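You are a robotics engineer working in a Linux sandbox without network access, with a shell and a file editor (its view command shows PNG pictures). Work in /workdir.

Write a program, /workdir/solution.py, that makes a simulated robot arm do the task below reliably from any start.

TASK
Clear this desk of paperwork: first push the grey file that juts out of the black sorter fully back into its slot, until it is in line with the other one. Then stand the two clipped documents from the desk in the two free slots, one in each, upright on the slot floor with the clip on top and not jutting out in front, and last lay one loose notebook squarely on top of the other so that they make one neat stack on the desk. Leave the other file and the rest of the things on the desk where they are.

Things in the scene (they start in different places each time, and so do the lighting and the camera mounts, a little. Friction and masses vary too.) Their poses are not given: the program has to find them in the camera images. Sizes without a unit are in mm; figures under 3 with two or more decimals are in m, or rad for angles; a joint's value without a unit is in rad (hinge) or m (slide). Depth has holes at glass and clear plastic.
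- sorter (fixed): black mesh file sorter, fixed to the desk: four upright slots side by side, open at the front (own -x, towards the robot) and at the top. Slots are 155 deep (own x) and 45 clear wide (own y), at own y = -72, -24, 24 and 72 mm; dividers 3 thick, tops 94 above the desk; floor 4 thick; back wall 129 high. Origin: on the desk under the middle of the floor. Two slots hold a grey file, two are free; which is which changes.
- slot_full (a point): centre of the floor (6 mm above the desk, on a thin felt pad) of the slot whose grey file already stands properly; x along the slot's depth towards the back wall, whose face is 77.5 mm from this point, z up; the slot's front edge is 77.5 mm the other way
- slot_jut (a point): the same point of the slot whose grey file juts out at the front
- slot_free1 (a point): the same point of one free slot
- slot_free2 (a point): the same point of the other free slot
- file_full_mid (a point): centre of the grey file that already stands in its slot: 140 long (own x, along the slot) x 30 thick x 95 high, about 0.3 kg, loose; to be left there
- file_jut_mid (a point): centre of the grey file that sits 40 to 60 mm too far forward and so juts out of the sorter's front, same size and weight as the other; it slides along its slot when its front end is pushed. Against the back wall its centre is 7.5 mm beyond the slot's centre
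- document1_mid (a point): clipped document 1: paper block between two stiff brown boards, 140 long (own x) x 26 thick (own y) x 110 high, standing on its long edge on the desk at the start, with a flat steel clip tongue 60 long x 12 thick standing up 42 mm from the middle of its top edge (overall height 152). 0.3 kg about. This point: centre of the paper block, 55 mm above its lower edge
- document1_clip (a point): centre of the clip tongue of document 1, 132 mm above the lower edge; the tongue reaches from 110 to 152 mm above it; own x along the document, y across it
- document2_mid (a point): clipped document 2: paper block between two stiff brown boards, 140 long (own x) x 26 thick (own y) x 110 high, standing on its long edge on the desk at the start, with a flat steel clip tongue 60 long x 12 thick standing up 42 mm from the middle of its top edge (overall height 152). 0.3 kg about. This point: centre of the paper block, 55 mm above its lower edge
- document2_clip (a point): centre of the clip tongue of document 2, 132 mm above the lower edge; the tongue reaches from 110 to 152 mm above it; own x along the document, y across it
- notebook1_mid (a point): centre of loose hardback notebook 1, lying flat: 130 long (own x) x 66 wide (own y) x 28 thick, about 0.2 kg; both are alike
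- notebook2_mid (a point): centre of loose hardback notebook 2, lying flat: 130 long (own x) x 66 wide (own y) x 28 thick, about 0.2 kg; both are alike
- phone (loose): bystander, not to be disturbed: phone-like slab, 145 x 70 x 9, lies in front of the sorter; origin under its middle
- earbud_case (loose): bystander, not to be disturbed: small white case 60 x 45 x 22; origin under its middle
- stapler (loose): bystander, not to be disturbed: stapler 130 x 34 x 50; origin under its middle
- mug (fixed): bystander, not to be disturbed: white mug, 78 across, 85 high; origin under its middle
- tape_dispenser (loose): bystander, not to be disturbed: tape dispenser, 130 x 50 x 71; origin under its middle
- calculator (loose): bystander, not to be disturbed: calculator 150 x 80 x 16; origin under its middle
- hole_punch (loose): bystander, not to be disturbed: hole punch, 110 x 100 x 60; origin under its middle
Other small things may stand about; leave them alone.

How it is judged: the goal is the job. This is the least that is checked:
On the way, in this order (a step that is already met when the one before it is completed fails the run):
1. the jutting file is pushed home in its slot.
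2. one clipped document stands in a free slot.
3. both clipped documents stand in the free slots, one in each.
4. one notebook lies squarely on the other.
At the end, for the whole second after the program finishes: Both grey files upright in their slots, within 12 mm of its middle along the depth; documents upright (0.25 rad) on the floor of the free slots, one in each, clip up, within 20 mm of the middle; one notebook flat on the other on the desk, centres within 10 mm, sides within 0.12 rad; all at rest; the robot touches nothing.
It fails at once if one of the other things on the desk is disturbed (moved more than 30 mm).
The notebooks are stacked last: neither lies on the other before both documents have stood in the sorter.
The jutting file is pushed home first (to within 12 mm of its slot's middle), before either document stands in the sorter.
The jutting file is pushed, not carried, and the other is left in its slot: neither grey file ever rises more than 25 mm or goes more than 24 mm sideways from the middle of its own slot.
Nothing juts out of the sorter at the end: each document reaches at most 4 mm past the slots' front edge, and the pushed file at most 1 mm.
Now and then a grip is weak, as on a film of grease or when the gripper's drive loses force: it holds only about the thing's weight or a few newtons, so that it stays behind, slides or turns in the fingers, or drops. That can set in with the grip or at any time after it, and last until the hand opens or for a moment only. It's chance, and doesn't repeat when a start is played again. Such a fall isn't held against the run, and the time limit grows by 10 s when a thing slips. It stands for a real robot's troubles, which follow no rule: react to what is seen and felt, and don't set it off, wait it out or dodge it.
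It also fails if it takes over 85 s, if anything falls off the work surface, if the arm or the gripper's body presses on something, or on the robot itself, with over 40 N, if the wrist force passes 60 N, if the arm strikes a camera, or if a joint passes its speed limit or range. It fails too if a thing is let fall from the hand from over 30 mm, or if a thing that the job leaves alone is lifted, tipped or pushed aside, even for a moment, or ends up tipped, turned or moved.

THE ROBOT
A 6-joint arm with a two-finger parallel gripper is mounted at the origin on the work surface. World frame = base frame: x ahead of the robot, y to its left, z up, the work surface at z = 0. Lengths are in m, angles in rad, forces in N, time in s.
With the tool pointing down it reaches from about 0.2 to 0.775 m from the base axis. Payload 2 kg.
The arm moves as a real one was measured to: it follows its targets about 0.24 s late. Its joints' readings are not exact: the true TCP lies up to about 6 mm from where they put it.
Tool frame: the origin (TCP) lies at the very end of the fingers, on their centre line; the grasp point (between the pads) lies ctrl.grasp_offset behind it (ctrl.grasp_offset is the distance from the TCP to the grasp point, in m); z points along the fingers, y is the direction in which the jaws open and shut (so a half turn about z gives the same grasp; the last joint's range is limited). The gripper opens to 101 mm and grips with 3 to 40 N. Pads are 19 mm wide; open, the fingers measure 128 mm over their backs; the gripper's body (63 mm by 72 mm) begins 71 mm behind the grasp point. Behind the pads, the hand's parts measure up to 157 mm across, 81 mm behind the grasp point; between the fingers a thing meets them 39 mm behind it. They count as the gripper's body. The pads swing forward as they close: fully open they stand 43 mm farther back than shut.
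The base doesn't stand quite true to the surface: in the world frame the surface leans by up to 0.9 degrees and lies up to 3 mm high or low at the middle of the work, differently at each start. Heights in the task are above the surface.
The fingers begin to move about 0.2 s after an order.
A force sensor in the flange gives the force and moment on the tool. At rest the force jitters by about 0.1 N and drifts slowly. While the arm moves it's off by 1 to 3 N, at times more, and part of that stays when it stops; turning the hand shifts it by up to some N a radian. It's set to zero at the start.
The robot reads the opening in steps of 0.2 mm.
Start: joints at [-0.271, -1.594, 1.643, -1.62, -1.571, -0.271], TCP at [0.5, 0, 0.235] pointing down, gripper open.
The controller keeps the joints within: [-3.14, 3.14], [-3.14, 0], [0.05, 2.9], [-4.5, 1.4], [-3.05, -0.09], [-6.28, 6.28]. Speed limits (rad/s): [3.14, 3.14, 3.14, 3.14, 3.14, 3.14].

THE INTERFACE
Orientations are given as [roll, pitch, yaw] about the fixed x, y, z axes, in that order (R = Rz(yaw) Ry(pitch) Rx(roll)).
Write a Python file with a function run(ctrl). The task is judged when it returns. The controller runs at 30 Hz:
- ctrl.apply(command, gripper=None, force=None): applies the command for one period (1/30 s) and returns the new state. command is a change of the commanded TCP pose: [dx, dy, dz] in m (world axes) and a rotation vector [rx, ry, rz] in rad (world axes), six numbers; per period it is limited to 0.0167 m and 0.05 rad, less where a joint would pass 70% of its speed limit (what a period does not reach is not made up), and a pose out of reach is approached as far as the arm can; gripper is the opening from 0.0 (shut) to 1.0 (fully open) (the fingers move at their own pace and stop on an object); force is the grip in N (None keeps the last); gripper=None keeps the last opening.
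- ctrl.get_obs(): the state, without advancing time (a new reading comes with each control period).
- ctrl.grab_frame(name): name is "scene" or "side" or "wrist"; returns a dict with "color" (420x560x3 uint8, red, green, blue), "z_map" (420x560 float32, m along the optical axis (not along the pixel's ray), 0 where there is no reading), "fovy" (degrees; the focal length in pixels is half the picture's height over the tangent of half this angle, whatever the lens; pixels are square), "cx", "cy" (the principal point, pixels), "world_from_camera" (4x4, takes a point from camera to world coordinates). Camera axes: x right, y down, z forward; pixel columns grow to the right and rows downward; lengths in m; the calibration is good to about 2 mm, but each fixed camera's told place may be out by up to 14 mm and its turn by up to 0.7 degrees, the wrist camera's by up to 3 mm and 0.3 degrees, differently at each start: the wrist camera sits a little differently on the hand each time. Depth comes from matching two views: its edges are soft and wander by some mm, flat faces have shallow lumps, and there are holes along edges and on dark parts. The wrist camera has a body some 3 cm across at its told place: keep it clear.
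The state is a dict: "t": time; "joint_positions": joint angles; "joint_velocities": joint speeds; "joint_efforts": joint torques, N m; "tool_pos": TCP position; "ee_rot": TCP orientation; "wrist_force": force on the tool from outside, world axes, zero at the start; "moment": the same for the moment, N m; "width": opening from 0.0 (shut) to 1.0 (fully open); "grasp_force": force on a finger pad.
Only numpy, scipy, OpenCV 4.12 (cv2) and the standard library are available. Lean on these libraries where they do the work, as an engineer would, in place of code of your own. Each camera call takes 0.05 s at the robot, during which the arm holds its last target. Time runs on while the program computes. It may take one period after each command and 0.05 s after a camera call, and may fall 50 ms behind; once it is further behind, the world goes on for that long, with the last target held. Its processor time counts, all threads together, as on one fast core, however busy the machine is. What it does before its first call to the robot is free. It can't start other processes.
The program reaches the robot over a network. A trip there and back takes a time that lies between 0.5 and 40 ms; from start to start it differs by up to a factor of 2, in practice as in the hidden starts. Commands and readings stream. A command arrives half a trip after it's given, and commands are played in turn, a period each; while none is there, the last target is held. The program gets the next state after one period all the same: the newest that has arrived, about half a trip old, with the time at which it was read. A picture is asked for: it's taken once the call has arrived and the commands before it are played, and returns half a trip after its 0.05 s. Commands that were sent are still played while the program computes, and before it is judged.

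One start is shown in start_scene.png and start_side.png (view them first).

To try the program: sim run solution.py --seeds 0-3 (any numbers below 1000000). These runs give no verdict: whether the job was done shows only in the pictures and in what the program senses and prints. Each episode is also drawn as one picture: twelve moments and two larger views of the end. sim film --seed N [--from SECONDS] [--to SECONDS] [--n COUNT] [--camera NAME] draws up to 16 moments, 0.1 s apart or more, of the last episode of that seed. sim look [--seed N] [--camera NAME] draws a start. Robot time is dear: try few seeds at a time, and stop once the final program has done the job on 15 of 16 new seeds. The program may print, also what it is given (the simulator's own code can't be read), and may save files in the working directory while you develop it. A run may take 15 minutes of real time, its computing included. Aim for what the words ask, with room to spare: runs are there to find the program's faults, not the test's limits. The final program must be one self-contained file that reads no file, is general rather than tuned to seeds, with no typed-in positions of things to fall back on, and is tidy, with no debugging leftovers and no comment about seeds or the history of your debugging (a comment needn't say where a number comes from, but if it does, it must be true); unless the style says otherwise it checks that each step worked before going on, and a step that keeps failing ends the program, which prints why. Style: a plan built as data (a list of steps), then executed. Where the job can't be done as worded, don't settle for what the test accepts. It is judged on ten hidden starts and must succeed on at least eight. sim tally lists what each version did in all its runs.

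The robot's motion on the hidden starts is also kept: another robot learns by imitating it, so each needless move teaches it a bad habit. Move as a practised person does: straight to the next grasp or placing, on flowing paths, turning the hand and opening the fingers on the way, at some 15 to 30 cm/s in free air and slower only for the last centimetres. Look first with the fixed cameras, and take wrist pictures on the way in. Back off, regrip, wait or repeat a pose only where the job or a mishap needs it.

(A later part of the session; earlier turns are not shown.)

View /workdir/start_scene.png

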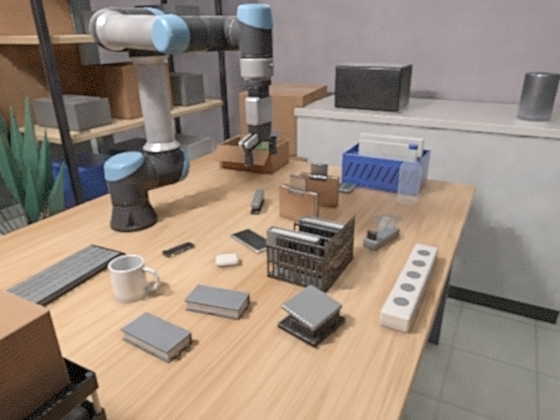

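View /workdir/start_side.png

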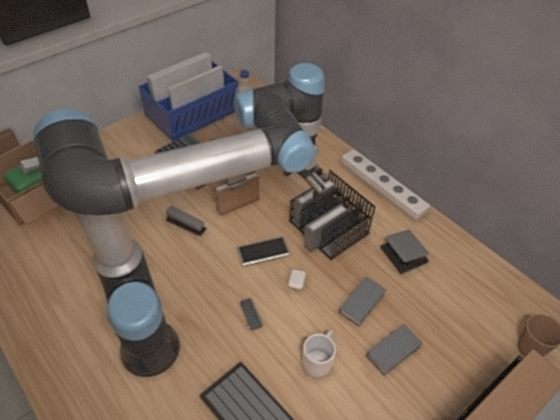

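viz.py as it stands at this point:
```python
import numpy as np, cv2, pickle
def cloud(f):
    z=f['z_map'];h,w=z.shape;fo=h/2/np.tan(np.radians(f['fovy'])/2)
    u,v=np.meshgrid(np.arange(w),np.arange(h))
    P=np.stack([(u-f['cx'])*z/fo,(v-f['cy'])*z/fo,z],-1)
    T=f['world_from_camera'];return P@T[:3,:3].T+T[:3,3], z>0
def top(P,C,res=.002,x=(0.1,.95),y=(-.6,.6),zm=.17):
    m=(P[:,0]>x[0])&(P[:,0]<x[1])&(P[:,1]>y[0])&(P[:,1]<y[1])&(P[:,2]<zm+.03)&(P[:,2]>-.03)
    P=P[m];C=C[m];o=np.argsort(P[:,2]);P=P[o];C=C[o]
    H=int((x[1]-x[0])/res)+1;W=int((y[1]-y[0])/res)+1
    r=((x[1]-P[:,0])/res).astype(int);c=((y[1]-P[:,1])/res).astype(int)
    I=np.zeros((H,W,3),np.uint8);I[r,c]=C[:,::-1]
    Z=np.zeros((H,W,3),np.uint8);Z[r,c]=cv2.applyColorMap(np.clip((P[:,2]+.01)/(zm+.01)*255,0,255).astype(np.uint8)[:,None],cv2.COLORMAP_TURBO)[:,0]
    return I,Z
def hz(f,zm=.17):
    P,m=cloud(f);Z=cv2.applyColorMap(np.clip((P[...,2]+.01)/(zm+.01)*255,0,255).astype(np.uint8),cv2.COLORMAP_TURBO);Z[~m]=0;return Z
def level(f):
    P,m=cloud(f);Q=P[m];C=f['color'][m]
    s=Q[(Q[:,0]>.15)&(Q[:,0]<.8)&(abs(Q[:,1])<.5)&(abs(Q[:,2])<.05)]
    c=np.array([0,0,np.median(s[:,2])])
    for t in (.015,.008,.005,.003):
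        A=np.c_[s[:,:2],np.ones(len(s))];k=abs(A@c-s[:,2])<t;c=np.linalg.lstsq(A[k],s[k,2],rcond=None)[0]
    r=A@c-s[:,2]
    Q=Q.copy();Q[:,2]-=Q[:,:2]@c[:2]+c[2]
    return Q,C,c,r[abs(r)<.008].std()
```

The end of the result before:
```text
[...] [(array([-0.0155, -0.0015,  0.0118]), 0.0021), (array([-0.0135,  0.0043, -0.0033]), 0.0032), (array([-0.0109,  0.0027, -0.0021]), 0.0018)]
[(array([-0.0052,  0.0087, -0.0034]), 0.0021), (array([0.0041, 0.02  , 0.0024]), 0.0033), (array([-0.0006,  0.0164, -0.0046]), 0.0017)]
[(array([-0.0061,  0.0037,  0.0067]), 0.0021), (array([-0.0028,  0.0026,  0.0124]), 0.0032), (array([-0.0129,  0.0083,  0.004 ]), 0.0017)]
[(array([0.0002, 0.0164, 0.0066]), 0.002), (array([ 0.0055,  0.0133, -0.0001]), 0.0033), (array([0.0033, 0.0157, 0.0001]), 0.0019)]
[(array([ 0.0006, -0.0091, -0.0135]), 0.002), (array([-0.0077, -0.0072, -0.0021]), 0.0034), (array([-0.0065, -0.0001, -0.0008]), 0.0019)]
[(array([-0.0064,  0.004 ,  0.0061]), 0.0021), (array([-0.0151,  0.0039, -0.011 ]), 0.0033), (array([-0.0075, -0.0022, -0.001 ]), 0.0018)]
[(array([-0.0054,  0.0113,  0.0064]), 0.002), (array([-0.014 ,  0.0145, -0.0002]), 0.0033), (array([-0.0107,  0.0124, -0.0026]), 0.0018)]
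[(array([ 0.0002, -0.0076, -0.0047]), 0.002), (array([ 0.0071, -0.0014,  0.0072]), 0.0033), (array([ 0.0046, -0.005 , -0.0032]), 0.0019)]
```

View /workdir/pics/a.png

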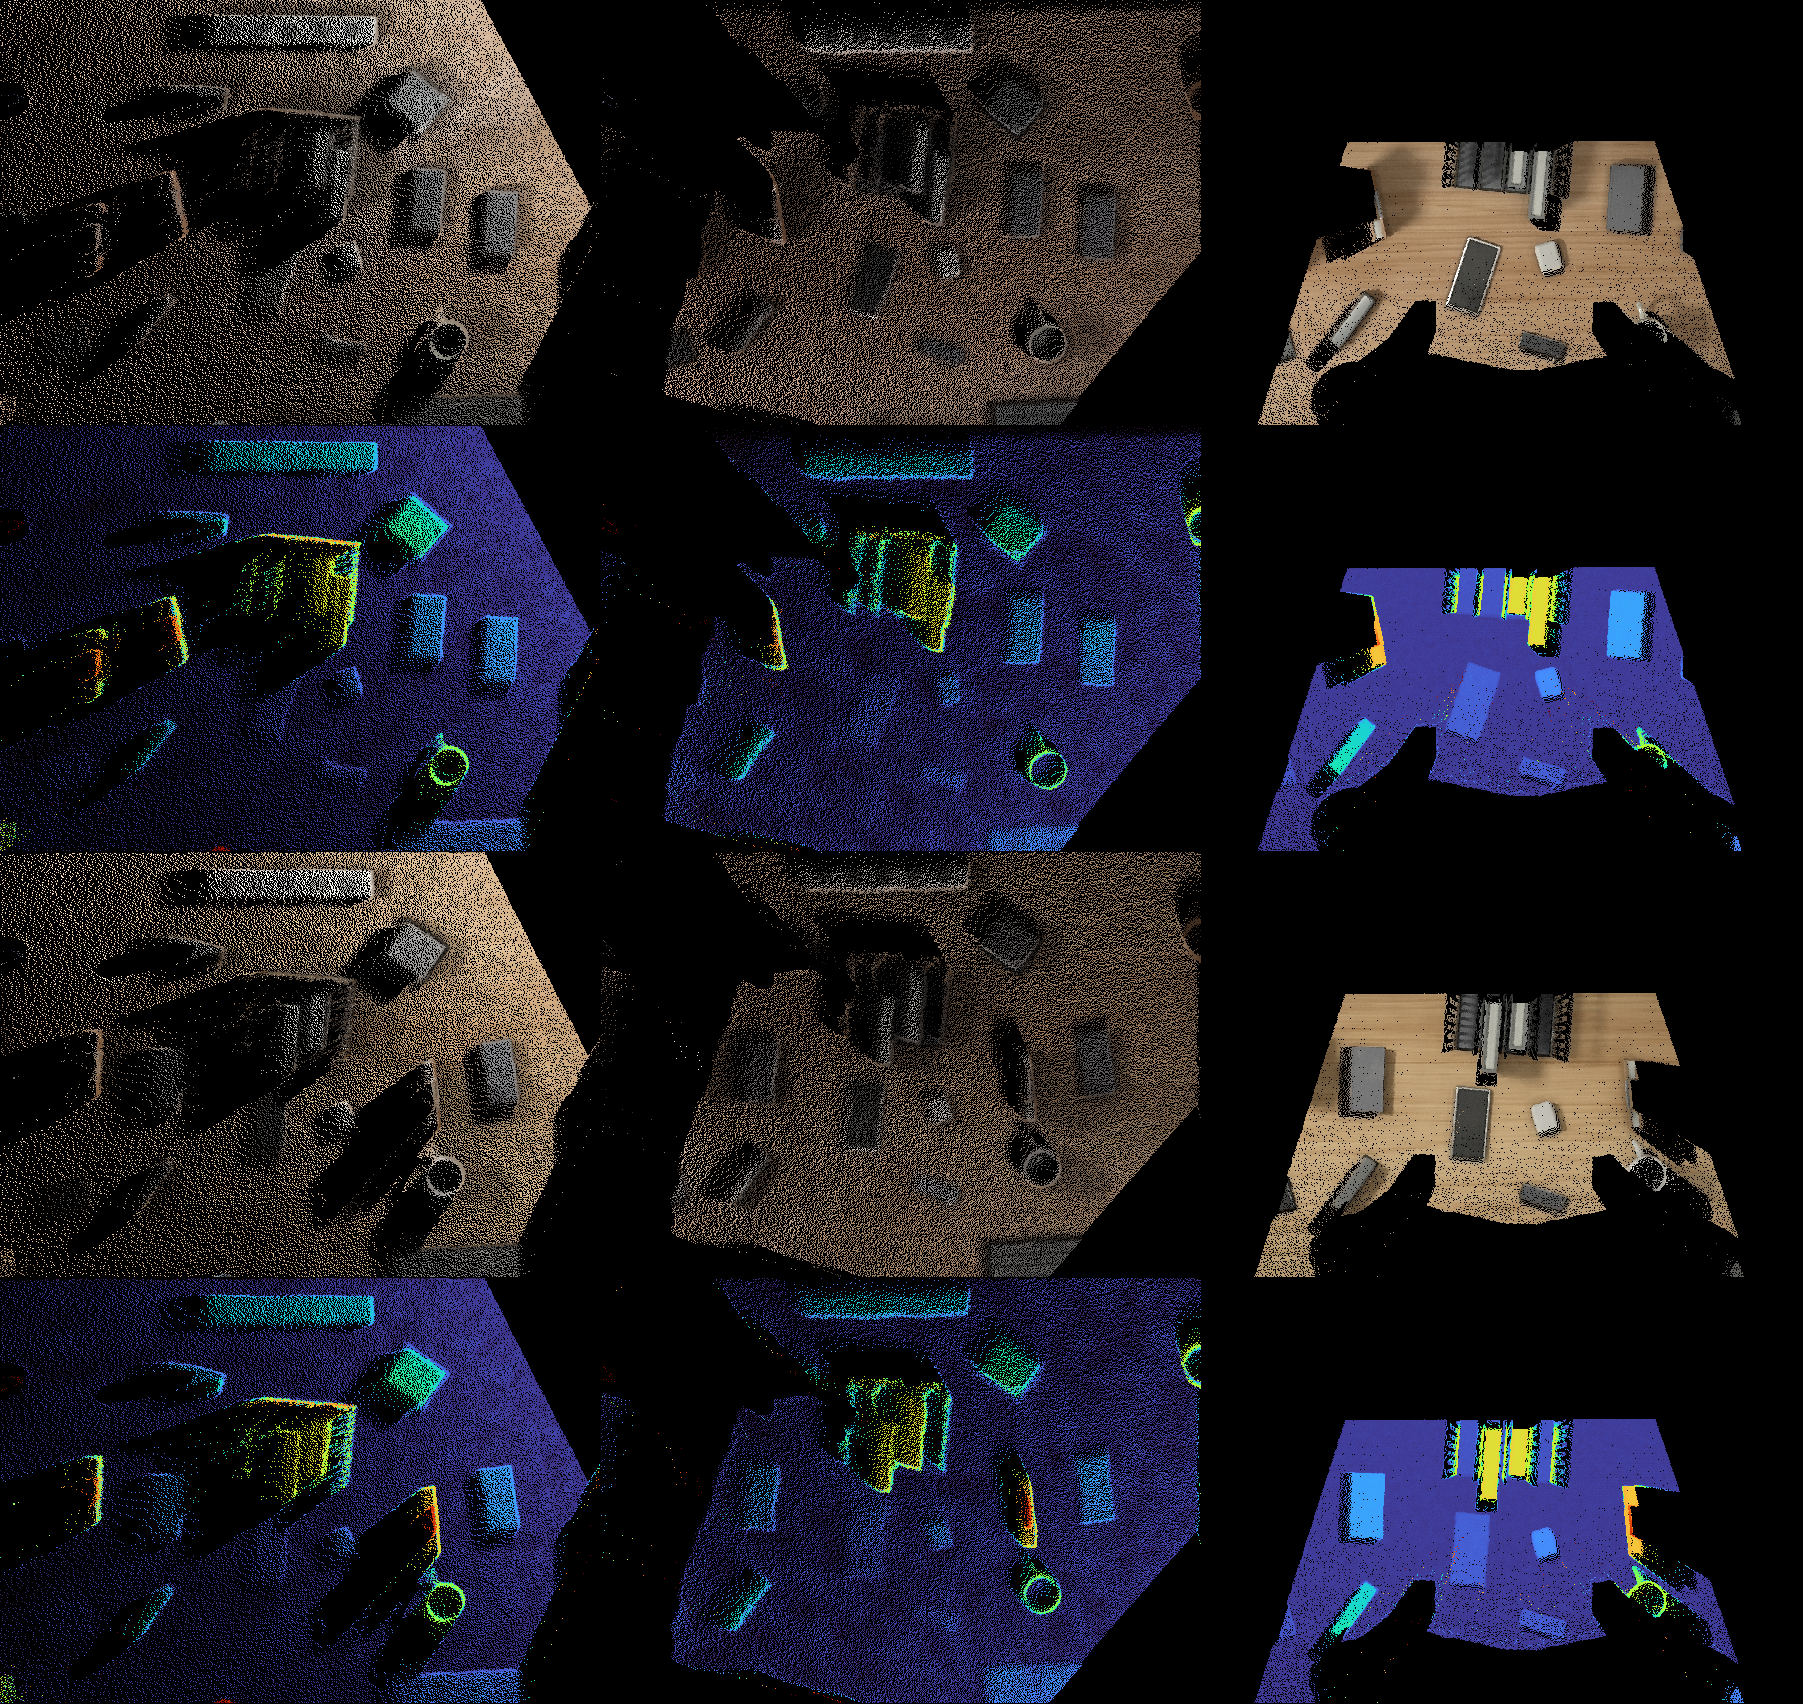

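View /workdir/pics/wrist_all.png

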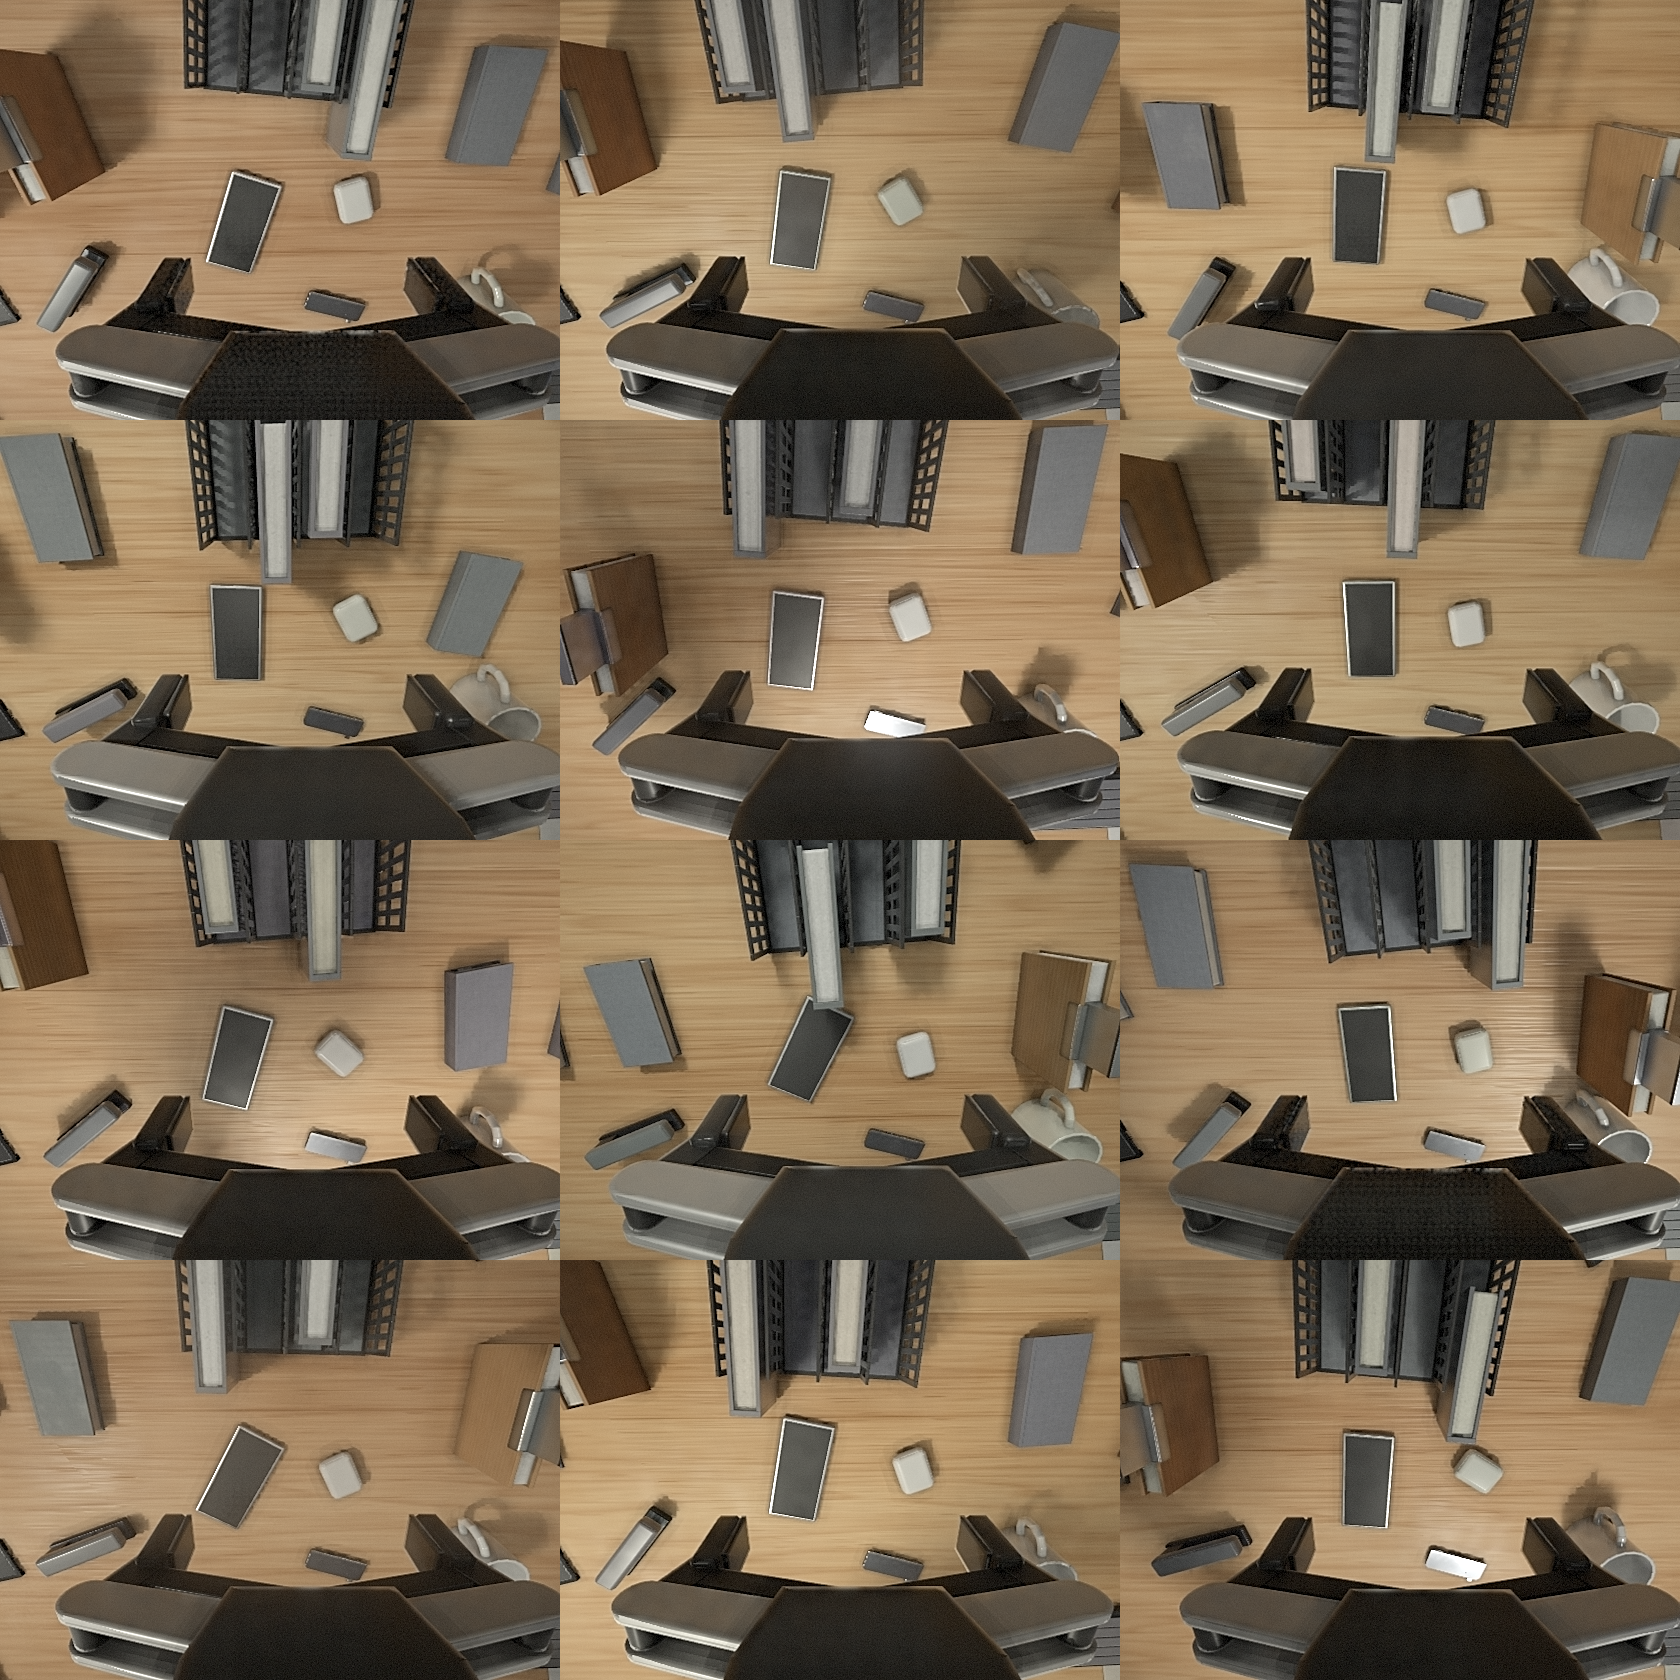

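```bash
cd /workdir; cat > ex1.py <<'E'
import numpy as np, pickle, time
def run(ctrl):
    F=[];L=[]
    def snap(tag):
        o=ctrl.get_obs();f=ctrl.grab_frame('wrist');F.append((tag,f,o,ctrl.get_obs()))
    cmd=np.array(ctrl.get_obs()['tool_pos'])
    def ap(d,g=None):
        cmd[:]+=d[:3];o=ctrl.apply(list(d),gripper=g);L.append((cmd.copy(),g,o))
    for g in (1,.85,.65,.4,.12,0):
        for i in range(22): ap(np.zeros(6),g)
        snap(f'g{g}')
    F.append(('scene',ctrl.grab_frame('scene'),0,0))
    for i in range(25): ap(np.array([.004,0,0,0,0,0]),.45)
    for i in range(20): ap(np.zeros(6))
    snap('over')
    for i in range(50):
        ap(np.array([-.002,.008,0,0,0,0]))
        if i%10==9: snap(f'm{i}')
    for i in range(20): ap(np.zeros(6))
    snap('left')
    for i in range(20): ap(np.array([0,-.008,0,0,0,0]))
    for i in range(20): ap(np.zeros(6))
    snap('left2')
    pickle.dump((F,L),open('/workdir/data/ex1.pkl','wb'))
E
sim run ex1.py --seeds 0; python3 -c "
from viz import *
np.set_printoptions(precision=4,suppress=True,linewidth=150)
F,L=pickle.load(open('data/ex1.pkl','rb'))
for c,g,o in L[20:50]+L[130:200]: print(round(o['t'],3),c,o['tool_pos'],g,round(o['width'],3),o['wrist_force'],o['grasp_force'])
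for t,f,a,b in F:
  if a: print(t,a['t'],b['t'],a['tool_pos'],b['tool_pos'],f['world_from_camera'][:3,3]-[.08332,.0097,.1738],b['width'],level(f)[2])
ix=[0,2,4,5,7,9,13,14]
im=[np.vstack([F[i][1]['color'][...,::-1],hz(F[i][1],.33 if i<6 else .17)]) for i in ix]
cv2.imwrite('pics/a.png',np.vstack([np.hstack(im[:4]),np.hstack(im[4:])]))
"
```

View /workdir/pics/a.png

```text
seed 0: ran (11.81 s)
  peaks (forces smoothed over 0.04 s; joint_speed as a share of its limit): {'wrist_N': 1.06, 'joint_speed': 0.13}
seed 0 drawn, picture: /workdir/pics/film_15_0.png
1 run
0.7 [0.5   0.    0.235] [ 0.5   -0.     0.235] 1 1.0 [-0.27   -0.0974  0.0927] 0.0
0.733 [0.5   0.    0.235] [0.5   0.    0.235] 1 1.0 [-0.103   0.0957 -0.1155] 0.0
0.825 [0.5   0.    0.235] [ 0.5   -0.     0.235] 0.85 1.0 [-0.1262 -0.0507 -0.133 ] 0.0
0.858 [0.5   0.    0.235] [0.5   0.    0.235] 0.85 1.0 [-0.0051 -0.3815  0.1675] 0.0
0.892 [0.5   0.    0.235] [0.5   0.    0.235] 0.85 1.0 [ 0.2225 -0.1387  0.2529] 0.0
0.925 [0.5   0.    0.235] [ 0.5   -0.     0.235] 0.85 1.0 [ 0.0273  0.0798 -0.1071] 0.0
0.958 [0.5   0.    0.235] [0.5   0.    0.235] 0.85 1.0 [-0.1827  0.1129  0.4919] 0.0
0.992 [0.5   0.    0.235] [0.5   0.    0.235] 0.85 1.0 [0.0821 0.0255 0.1171] 0.0
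1.025 [0.5   0.    0.235] [ 0.5   -0.     0.235] 0.85 0.988 [ 0.5531  0.2059 -0.3083] 0.0
1.058 [0.5   0.    0.235] [0.5   0.    0.235] 0.85 0.968 [-0.2086 -0.0977 -0.1774] 0.0
1.092 [0.5   0.    0.235] [ 0.5   -0.     0.235] 0.85 0.946 [0.1442 0.2437 0.1454] 0.0
1.125 [0.5   0.    0.235] [0.5   0.    0.235] 0.85 0.918 [-0.1311 -0.1252 -0.0235] 0.0
1.158 [0.5   0.    0.235] [0.5   0.    0.235] 0.85 0.886 [-0.0272 -0.3804 -0.1706] 0.0
1.192 [0.5   0.    0.235] [0.5   0.    0.235] 0.85 0.856 [-0.2486 -0.2283 -0.2342] 0.0
1.225 [0.5   0.    0.235] [0.5   0.    0.235] 0.85 0.85 [ 0.1938 -0.1879  0.2686] 0.0
1.258 [0.5   0.    0.235] [0.5   0.    0.235] 0.85 0.85 [ 0.1611 -0.0403  0.0236] 0.0
1.292 [0.5   0.    0.235] [ 0.5   -0.     0.235] 0.85 0.85 [ 0.1483 -0.246  -0.0373] 0.0
1.325 [0.5   0.    0.235] [0.5   0.    0.235] 0.85 0.85 [ 0.0769 -0.1509 -0.0435] 0.0
1.358 [0.5   0.    0.235] [0.5   0.    0.235] 0.85 0.85 [-0.04   -0.1877 -0.0433] 0.0
1.392 [0.5   0.    0.235] [0.5   0.    0.235] 0.85 0.85 [-0.4112 -0.1872  0.0528] 0.0
1.425 [0.5   0.    0.235] [0.5   0.    0.235] 0.85 0.85 [ 0.0727  0.2909 -0.0024] 0.0
1.458 [0.5   0.    0.235] [0.5   0.    0.235] 0.85 0.85 [-0.0513 -0.1172 -0.384 ] 0.0
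1.492 [0.5   0.    0.235] [0.5   0.    0.235] 0.85 0.85 [ 0.012  -0.1722 -0.1172] 0.0
1.525 [0.5   0.    0.235] [0.5   0.    0.235] 0.85 0.85 [-0.2227 -0.1334  0.1781] 0.0
1.617 [0.5   0.    0.235] [ 0.5   -0.     0.235] 0.65 0.85 [-0.0462 -0.3528  0.0272] 0.0
1.65 [0.5   0.    0.235] [0.5   0.    0.235] 0.65 0.85 [0.0627 0.3407 0.105 ] 0.0
1.683 [0.5   0.    0.235] [0.5   0.    0.235] 0.65 0.85 [-0.0768  0.3088 -0.0002] 0.0
1.717 [0.5   0.    0.235] [0.5   0.    0.235] 0.65 0.85 [0.3459 0.1863 0.1371] 0.0
1.75 [0.5   0.    0.235] [0.5   0.    0.235] 0.65 0.85 [ 0.6124  0.0348 -0.2557] 0.0
1.783 [0.5   0.    0.235] [ 0.5   -0.     0.235] 0.65 0.85 [-0.5413 -0.0809 -0.2102] 0.0
4.658 [0.5   0.    0.235] [ 0.5   -0.     0.235] 0 -0.0 [ 0.1253 -0.0223  0.204 ] 0.0
4.692 [0.5   0.    0.235] [0.5   0.    0.235] 0 -0.0 [ 0.0152 -0.0168 -0.0495] 0.0
4.842 [0.504 0.    0.235] [0.5   0.    0.235] 0.45 -0.0 [0.1193 0.3333 0.1731] 0.0
4.875 [0.508 0.    0.235] [0.5   0.    0.235] 0.45 -0.0 [-0.064  -0.1263 -0.1534] 0.0
4.908 [0.512 0.    0.235] [0.5002 0.     0.235 ] 0.45 -0.0 [ 0.0139 -0.0687 -0.3083] 0.0
4.942 [0.516 0.    0.235] [0.5009 0.     0.235 ] 0.45 -0.0 [-0.3888  0.2174  0.1231] 0.0
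4.975 [0.52  0.    0.235] [0.5021 0.     0.235 ] 0.45 -0.0 [-0.8674 -0.2566 -0.578 ] 0.0
5.008 [0.524 0.    0.235] [0.5038 0.     0.2351] 0.45 -0.0 [-0.6199 -0.2021 -0.2837] 0.0
5.042 [0.528 0.    0.235] [0.5059 0.     0.2352] 0.45 0.02 [-0.9876 -0.5437 -0.1146] 0.0
5.075 [0.532 0.    0.235] [ 0.5085 -0.      0.2352] 0.45 0.06 [-0.6957 -0.5149 -0.5132] 0.0
5.108 [0.536 0.    0.235] [ 0.5113 -0.      0.2352] 0.45 0.102 [-1.5194 -0.1778 -0.2359] 0.0
5.142 [0.54  0.    0.235] [ 0.5144 -0.      0.2352] 0.45 0.144 [-1.5521 -0.3746 -1.2318] 0.0
5.175 [0.544 0.    0.235] [ 0.5177 -0.      0.2353] 0.45 0.186 [-1.2113 -0.878  -0.1877] 0.0
5.208 [0.548 0.    0.235] [ 0.5212 -0.0001  0.2353] 0.45 0.228 [-0.6065 -0.4475 -0.3865] 0.0
5.242 [0.552 0.    0.235] [ 0.5247 -0.0001  0.2353] 0.45 0.271 [-0.4417 -0.3618 -0.0103] 0.0
5.275 [0.556 0.    0.235] [ 0.5285 -0.0001  0.2353] 0.45 0.313 [-0.7028 -0.4201 -0.206 ] 0.0
5.308 [0.56  0.    0.235] [ 0.5322 -0.0001  0.2353] 0.45 0.355 [-0.1688 -0.3196 -0.8821] 0.0
5.342 [0.564 0.    0.235] [ 0.536  -0.0001  0.2353] 0.45 0.397 [-0.6557  0.0815  0.2857] 0.0
5.375 [0.568 0.    0.235] [ 0.5399 -0.0001  0.2353] 0.45 0.437 [-0.6418  0.5065  0.1895] 0.0
5.408 [0.572 0.    0.235] [ 0.5438 -0.0001  0.2353] 0.45 0.449 [-0.8741  0.589  -0.562 ] 0.0
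5.442 [0.576 0.    0.235] [ 0.5477 -0.0001  0.2353] 0.45 0.449 [-0.9675 -0.0387  0.3657] 0.0
5.475 [0.58  0.    0.235] [ 0.5516 -0.0001  0.2353] 0.45 0.449 [-0.7107  0.0661 -0.0362] 0.0
5.508 [0.584 0.    0.235] [ 0.5556 -0.0001  0.2353] 0.45 0.449 [-0.7506 -0.4024  0.0907] 0.0
5.542 [0.588 0.    0.235] [ 0.5595 -0.0001  0.2353] 0.45 0.449 [-0.4766 -0.0383 -0.0774] 0.0
5.575 [0.592 0.    0.235] [ 0.5635 -0.0001  0.2353] 0.45 0.449 [-0.6344  0.1936 -0.1126] 0.0
5.608 [0.596 0.    0.235] [ 0.5675 -0.0001  0.2354] 0.45 0.449 [-0.4633  0.5254  0.2571] 0.0
5.642 [0.6   0.    0.235] [ 0.5715 -0.0002  0.2353] 0.45 0.449 [-0.9657  0.0751 -0.2396] 0.0
5.675 [0.6   0.    0.235] [ 0.5755 -0.0001  0.2353] None 0.449 [0.1587 0.0118 0.347 ] 0.0
5.708 [0.6   0.    0.235] [ 0.5795 -0.0001  0.2353] None 0.449 [ 0.2463 -0.6346  0.4013] 0.0
5.742 [0.6   0.    0.235] [ 0.5833 -0.0001  0.2353] None 0.449 [ 0.4339 -0.0548  0.6352] 0.0
5.775 [0.6   0.    0.235] [ 0.5866 -0.0001  0.2353] None 0.449 [ 0.0487 -0.2394  0.2862] 0.0
5.808 [0.6   0.    0.235] [ 0.5894 -0.0001  0.2352] None 0.449 [ 0.2626  0.6207 -0.2276] 0.0
5.842 [0.6   0.    0.235] [ 0.5917 -0.0001  0.2351] None 0.449 [ 0.6216 -0.2666 -0.2631] 0.0
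5.875 [0.6   0.    0.235] [ 0.5936 -0.0001  0.235 ] None 0.449 [ 0.1389 -0.3331  0.1689] 0.0
5.908 [0.6   0.    0.235] [ 0.595  -0.0001  0.235 ] None 0.449 [-0.0733 -0.0367 -0.0863] 0.0
5.942 [0.6   0.    0.235] [ 0.5961 -0.0001  0.235 ] None 0.449 [ 0.0394 -0.0463 -0.2559] 0.0
5.975 [0.6   0.    0.235] [ 0.597 -0.     0.235] None 0.449 [-0.226 -0.07   0.255] 0.0
6.008 [0.6   0.    0.235] [ 0.5977 -0.      0.235 ] None 0.449 [-0.412   0.4302 -0.0476] 0.0
6.042 [0.6   0.    0.235] [ 0.5983 -0.      0.235 ] None 0.449 [-0.2178  0.0367 -0.0124] 0.0
6.075 [0.6   0.    0.235] [ 0.5987 -0.      0.235 ] None 0.449 [-0.5037  0.2426  0.0006] 0.0
6.108 [0.6   0.    0.235] [0.599 0.    0.235] None 0.449 [-0.4584  0.1883 -0.009 ] 0.0
6.142 [0.6   0.    0.235] [ 0.5992 -0.      0.235 ] None 0.449 [-0.4979  0.296  -0.2011] 0.0
6.175 [0.6   0.    0.235] [0.5994 0.     0.235 ] None 0.449 [-0.4597  0.2599 -0.1753] 0.0
6.208 [0.6   0.    0.235] [0.5995 0.     0.235 ] None 0.449 [-0.4984  0.1332 -0.4068] 0.0
6.242 [0.6   0.    0.235] [ 0.5997 -0.      0.235 ] None 0.449 [-0.6379  0.6636 -0.4939] 0.0
6.275 [0.6   0.    0.235] [0.5997 0.     0.235 ] None 0.449 [-0.3944  0.2288 -0.1549] 0.0
6.308 [0.6   0.    0.235] [0.5998 0.     0.235 ] None 0.449 [-0.6212  0.1781 -0.5467] 0.0
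6.408 [0.598 0.008 0.235] [0.5999 0.     0.235 ] None 0.449 [-0.2644  0.329  -0.3687] 0.0
6.442 [0.596 0.016 0.235] [0.5999 0.     0.235 ] None 0.449 [-0.4288  0.1346 -0.375 ] 0.0
6.475 [0.594 0.024 0.235] [0.5998 0.0004 0.235 ] None 0.449 [-0.3771 -0.2896  0.162 ] 0.0
6.508 [0.592 0.032 0.235] [0.5995 0.0017 0.2349] None 0.449 [-0.8336 -1.5226 -0.2403] 0.0
6.542 [0.59  0.04  0.235] [0.599  0.004  0.2349] None 0.449 [-0.3367 -1.5778 -0.0746] 0.0
6.575 [0.588 0.048 0.235] [0.5982 0.0074 0.2349] None 0.449 [-0.3127 -1.3428 -0.2643] 0.0
6.608 [0.586 0.056 0.235] [0.5972 0.0117 0.2349] None 0.449 [-0.0118 -1.0159 -0.4751] 0.0
6.642 [0.584 0.064 0.235] [0.596  0.0168 0.2349] None 0.449 [ 0.4321 -1.236   0.1454] 0.0
6.675 [0.582 0.072 0.235] [0.5946 0.0226 0.2349] None 0.449 [ 0.0764 -0.8843  0.307 ] 0.0
6.708 [0.58  0.08  0.235] [0.5932 0.0289 0.235 ] None 0.451 [ 0.663  -0.6365  0.2844] 0.0
6.808 [0.578 0.088 0.235] [0.5883 0.0493 0.235 ] None 0.451 [ 0.1729 -0.315  -0.3222] 0.0
6.842 [0.576 0.096 0.235] [0.5868 0.0555 0.235 ] None 0.451 [0.0348 0.2385 0.1567] 0.0
6.875 [0.574 0.104 0.235] [0.5853 0.061  0.235 ] None 0.451 [ 0.161  -0.5091  0.5927] 0.0
6.908 [0.572 0.112 0.235] [0.5839 0.0665 0.2351] None 0.451 [-0.702  -0.1174  0.3618] 0.0
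6.942 [0.57  0.12  0.235] [0.5825 0.0723 0.235 ] None 0.451 [-0.0698 -0.6019  0.148 ] 0.0
6.975 [0.568 0.128 0.235] [0.581  0.0784 0.2351] None 0.451 [ 0.0995 -0.4554  0.3186] 0.0
7.008 [0.566 0.136 0.235] [0.5794 0.0848 0.235 ] None 0.451 [ 0.0039 -1.0539  0.2515] 0.0
7.042 [0.564 0.144 0.235] [0.5778 0.0916 0.235 ] None 0.451 [-0.03   -0.7335  0.537 ] 0.0
7.075 [0.562 0.152 0.235] [0.5761 0.0986 0.235 ] None 0.451 [ 0.1334 -0.4572  0.4961] 0.0
7.108 [0.56  0.16  0.235] [0.5743 0.1058 0.235 ] None 0.451 [-0.3609  0.1318  0.1933] 0.0
7.208 [0.558 0.168 0.235] [0.5688 0.1279 0.235 ] None 0.451 [-0.5654  0.6681  0.0417] 0.0
7.242 [0.556 0.176 0.235] [0.5672 0.1344 0.235 ] None 0.451 [ 0.2936  0.8528 -0.8504] 0.0
7.275 [0.554 0.184 0.235] [0.5657 0.1402 0.235 ] None 0.451 [ 0.0146 -0.4673 -0.6524] 0.0
g1 0.7333 0.7917 [0.5   0.    0.235] [ 0.5   -0.     0.235] [ 0.5   -0.     0.235] 0.9999801587301587 [-0.0019  0.0167  0.0024]
g0.85 1.525 1.5833 [0.5   0.    0.235] [0.5   0.    0.235] [ 0.5   -0.     0.235] 0.8496825396825397 [-0.0018  0.0167  0.0024]
g0.65 2.3167 2.375 [0.5   0.    0.235] [0.5   0.    0.235] [ 0.5   -0.     0.235] 0.6492857142857144 [-0.0018  0.0166  0.0024]
g0.4 3.1083 3.1667 [0.5   0.    0.235] [0.5   0.    0.235] [ 0.5   -0.     0.235] 0.40079365079365076 [-0.0018  0.0166  0.0024]
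g0.12 3.9 3.9583 [0.5   0.    0.235] [0.5   0.    0.235] [ 0.5   -0.     0.235] 0.12023809523809524 [-0.0018  0.0167  0.0024]
g0 4.6917 4.75 [0.5   0.    0.235] [0.5   0.    0.235] [ 0.5   -0.     0.235] -0.0 [-0.0018  0.0167  0.0023]
over 6.3083 6.375 [0.5998 0.     0.235 ] [0.5999 0.     0.235 ] [ 0.5998 -0.      0.235 ] 0.4488888888888889 [-0.0016  0.0166  0.0024]
m9 6.7083 6.775 [0.5932 0.0289 0.235 ] [0.5899 0.0425 0.235 ] [0.5928 0.0304 0.235 ] 0.4508928571428572 [-0.0021  0.0167  0.0023]
m19 7.1083 7.175 [0.5743 0.1058 0.235 ] [0.5706 0.1207 0.235 ] [0.5739 0.1076 0.235 ] 0.4508928571428572 [-0.0023  0.0168  0.0019]
m29 7.5083 7.575 [0.5544 0.1856 0.235 ] [0.5507 0.2005 0.235 ] [0.5539 0.1874 0.235 ] 0.4508928571428572 [-0.003   0.0168  0.0015]
m39 7.9083 7.975 [0.5344 0.2655 0.235 ] [0.5308 0.2804 0.2351] [0.534  0.2673 0.235 ] 0.4508928571428572 [-0.0038  0.0167  0.0011]
m49 8.3083 8.375 [0.5145 0.3454 0.2351] [0.5108 0.3603 0.2352] [0.514  0.3472 0.2352] 0.4508928571428572 [-0.0042  0.0164  0.0006]
left 9.0417 9.1083 [0.5    0.3998 0.235 ] [0.5    0.3999 0.235 ] [0.5001 0.3998 0.235 ] 0.4508928571428572 [-0.0042  0.0165  0.0002]
left2 10.4417 10.5083 [0.5    0.2404 0.235 ] [0.5    0.2402 0.235 ] [0.5    0.2403 0.235 ] 0.4508928571428572 [-0.0035  0.0167  0.0011]
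```

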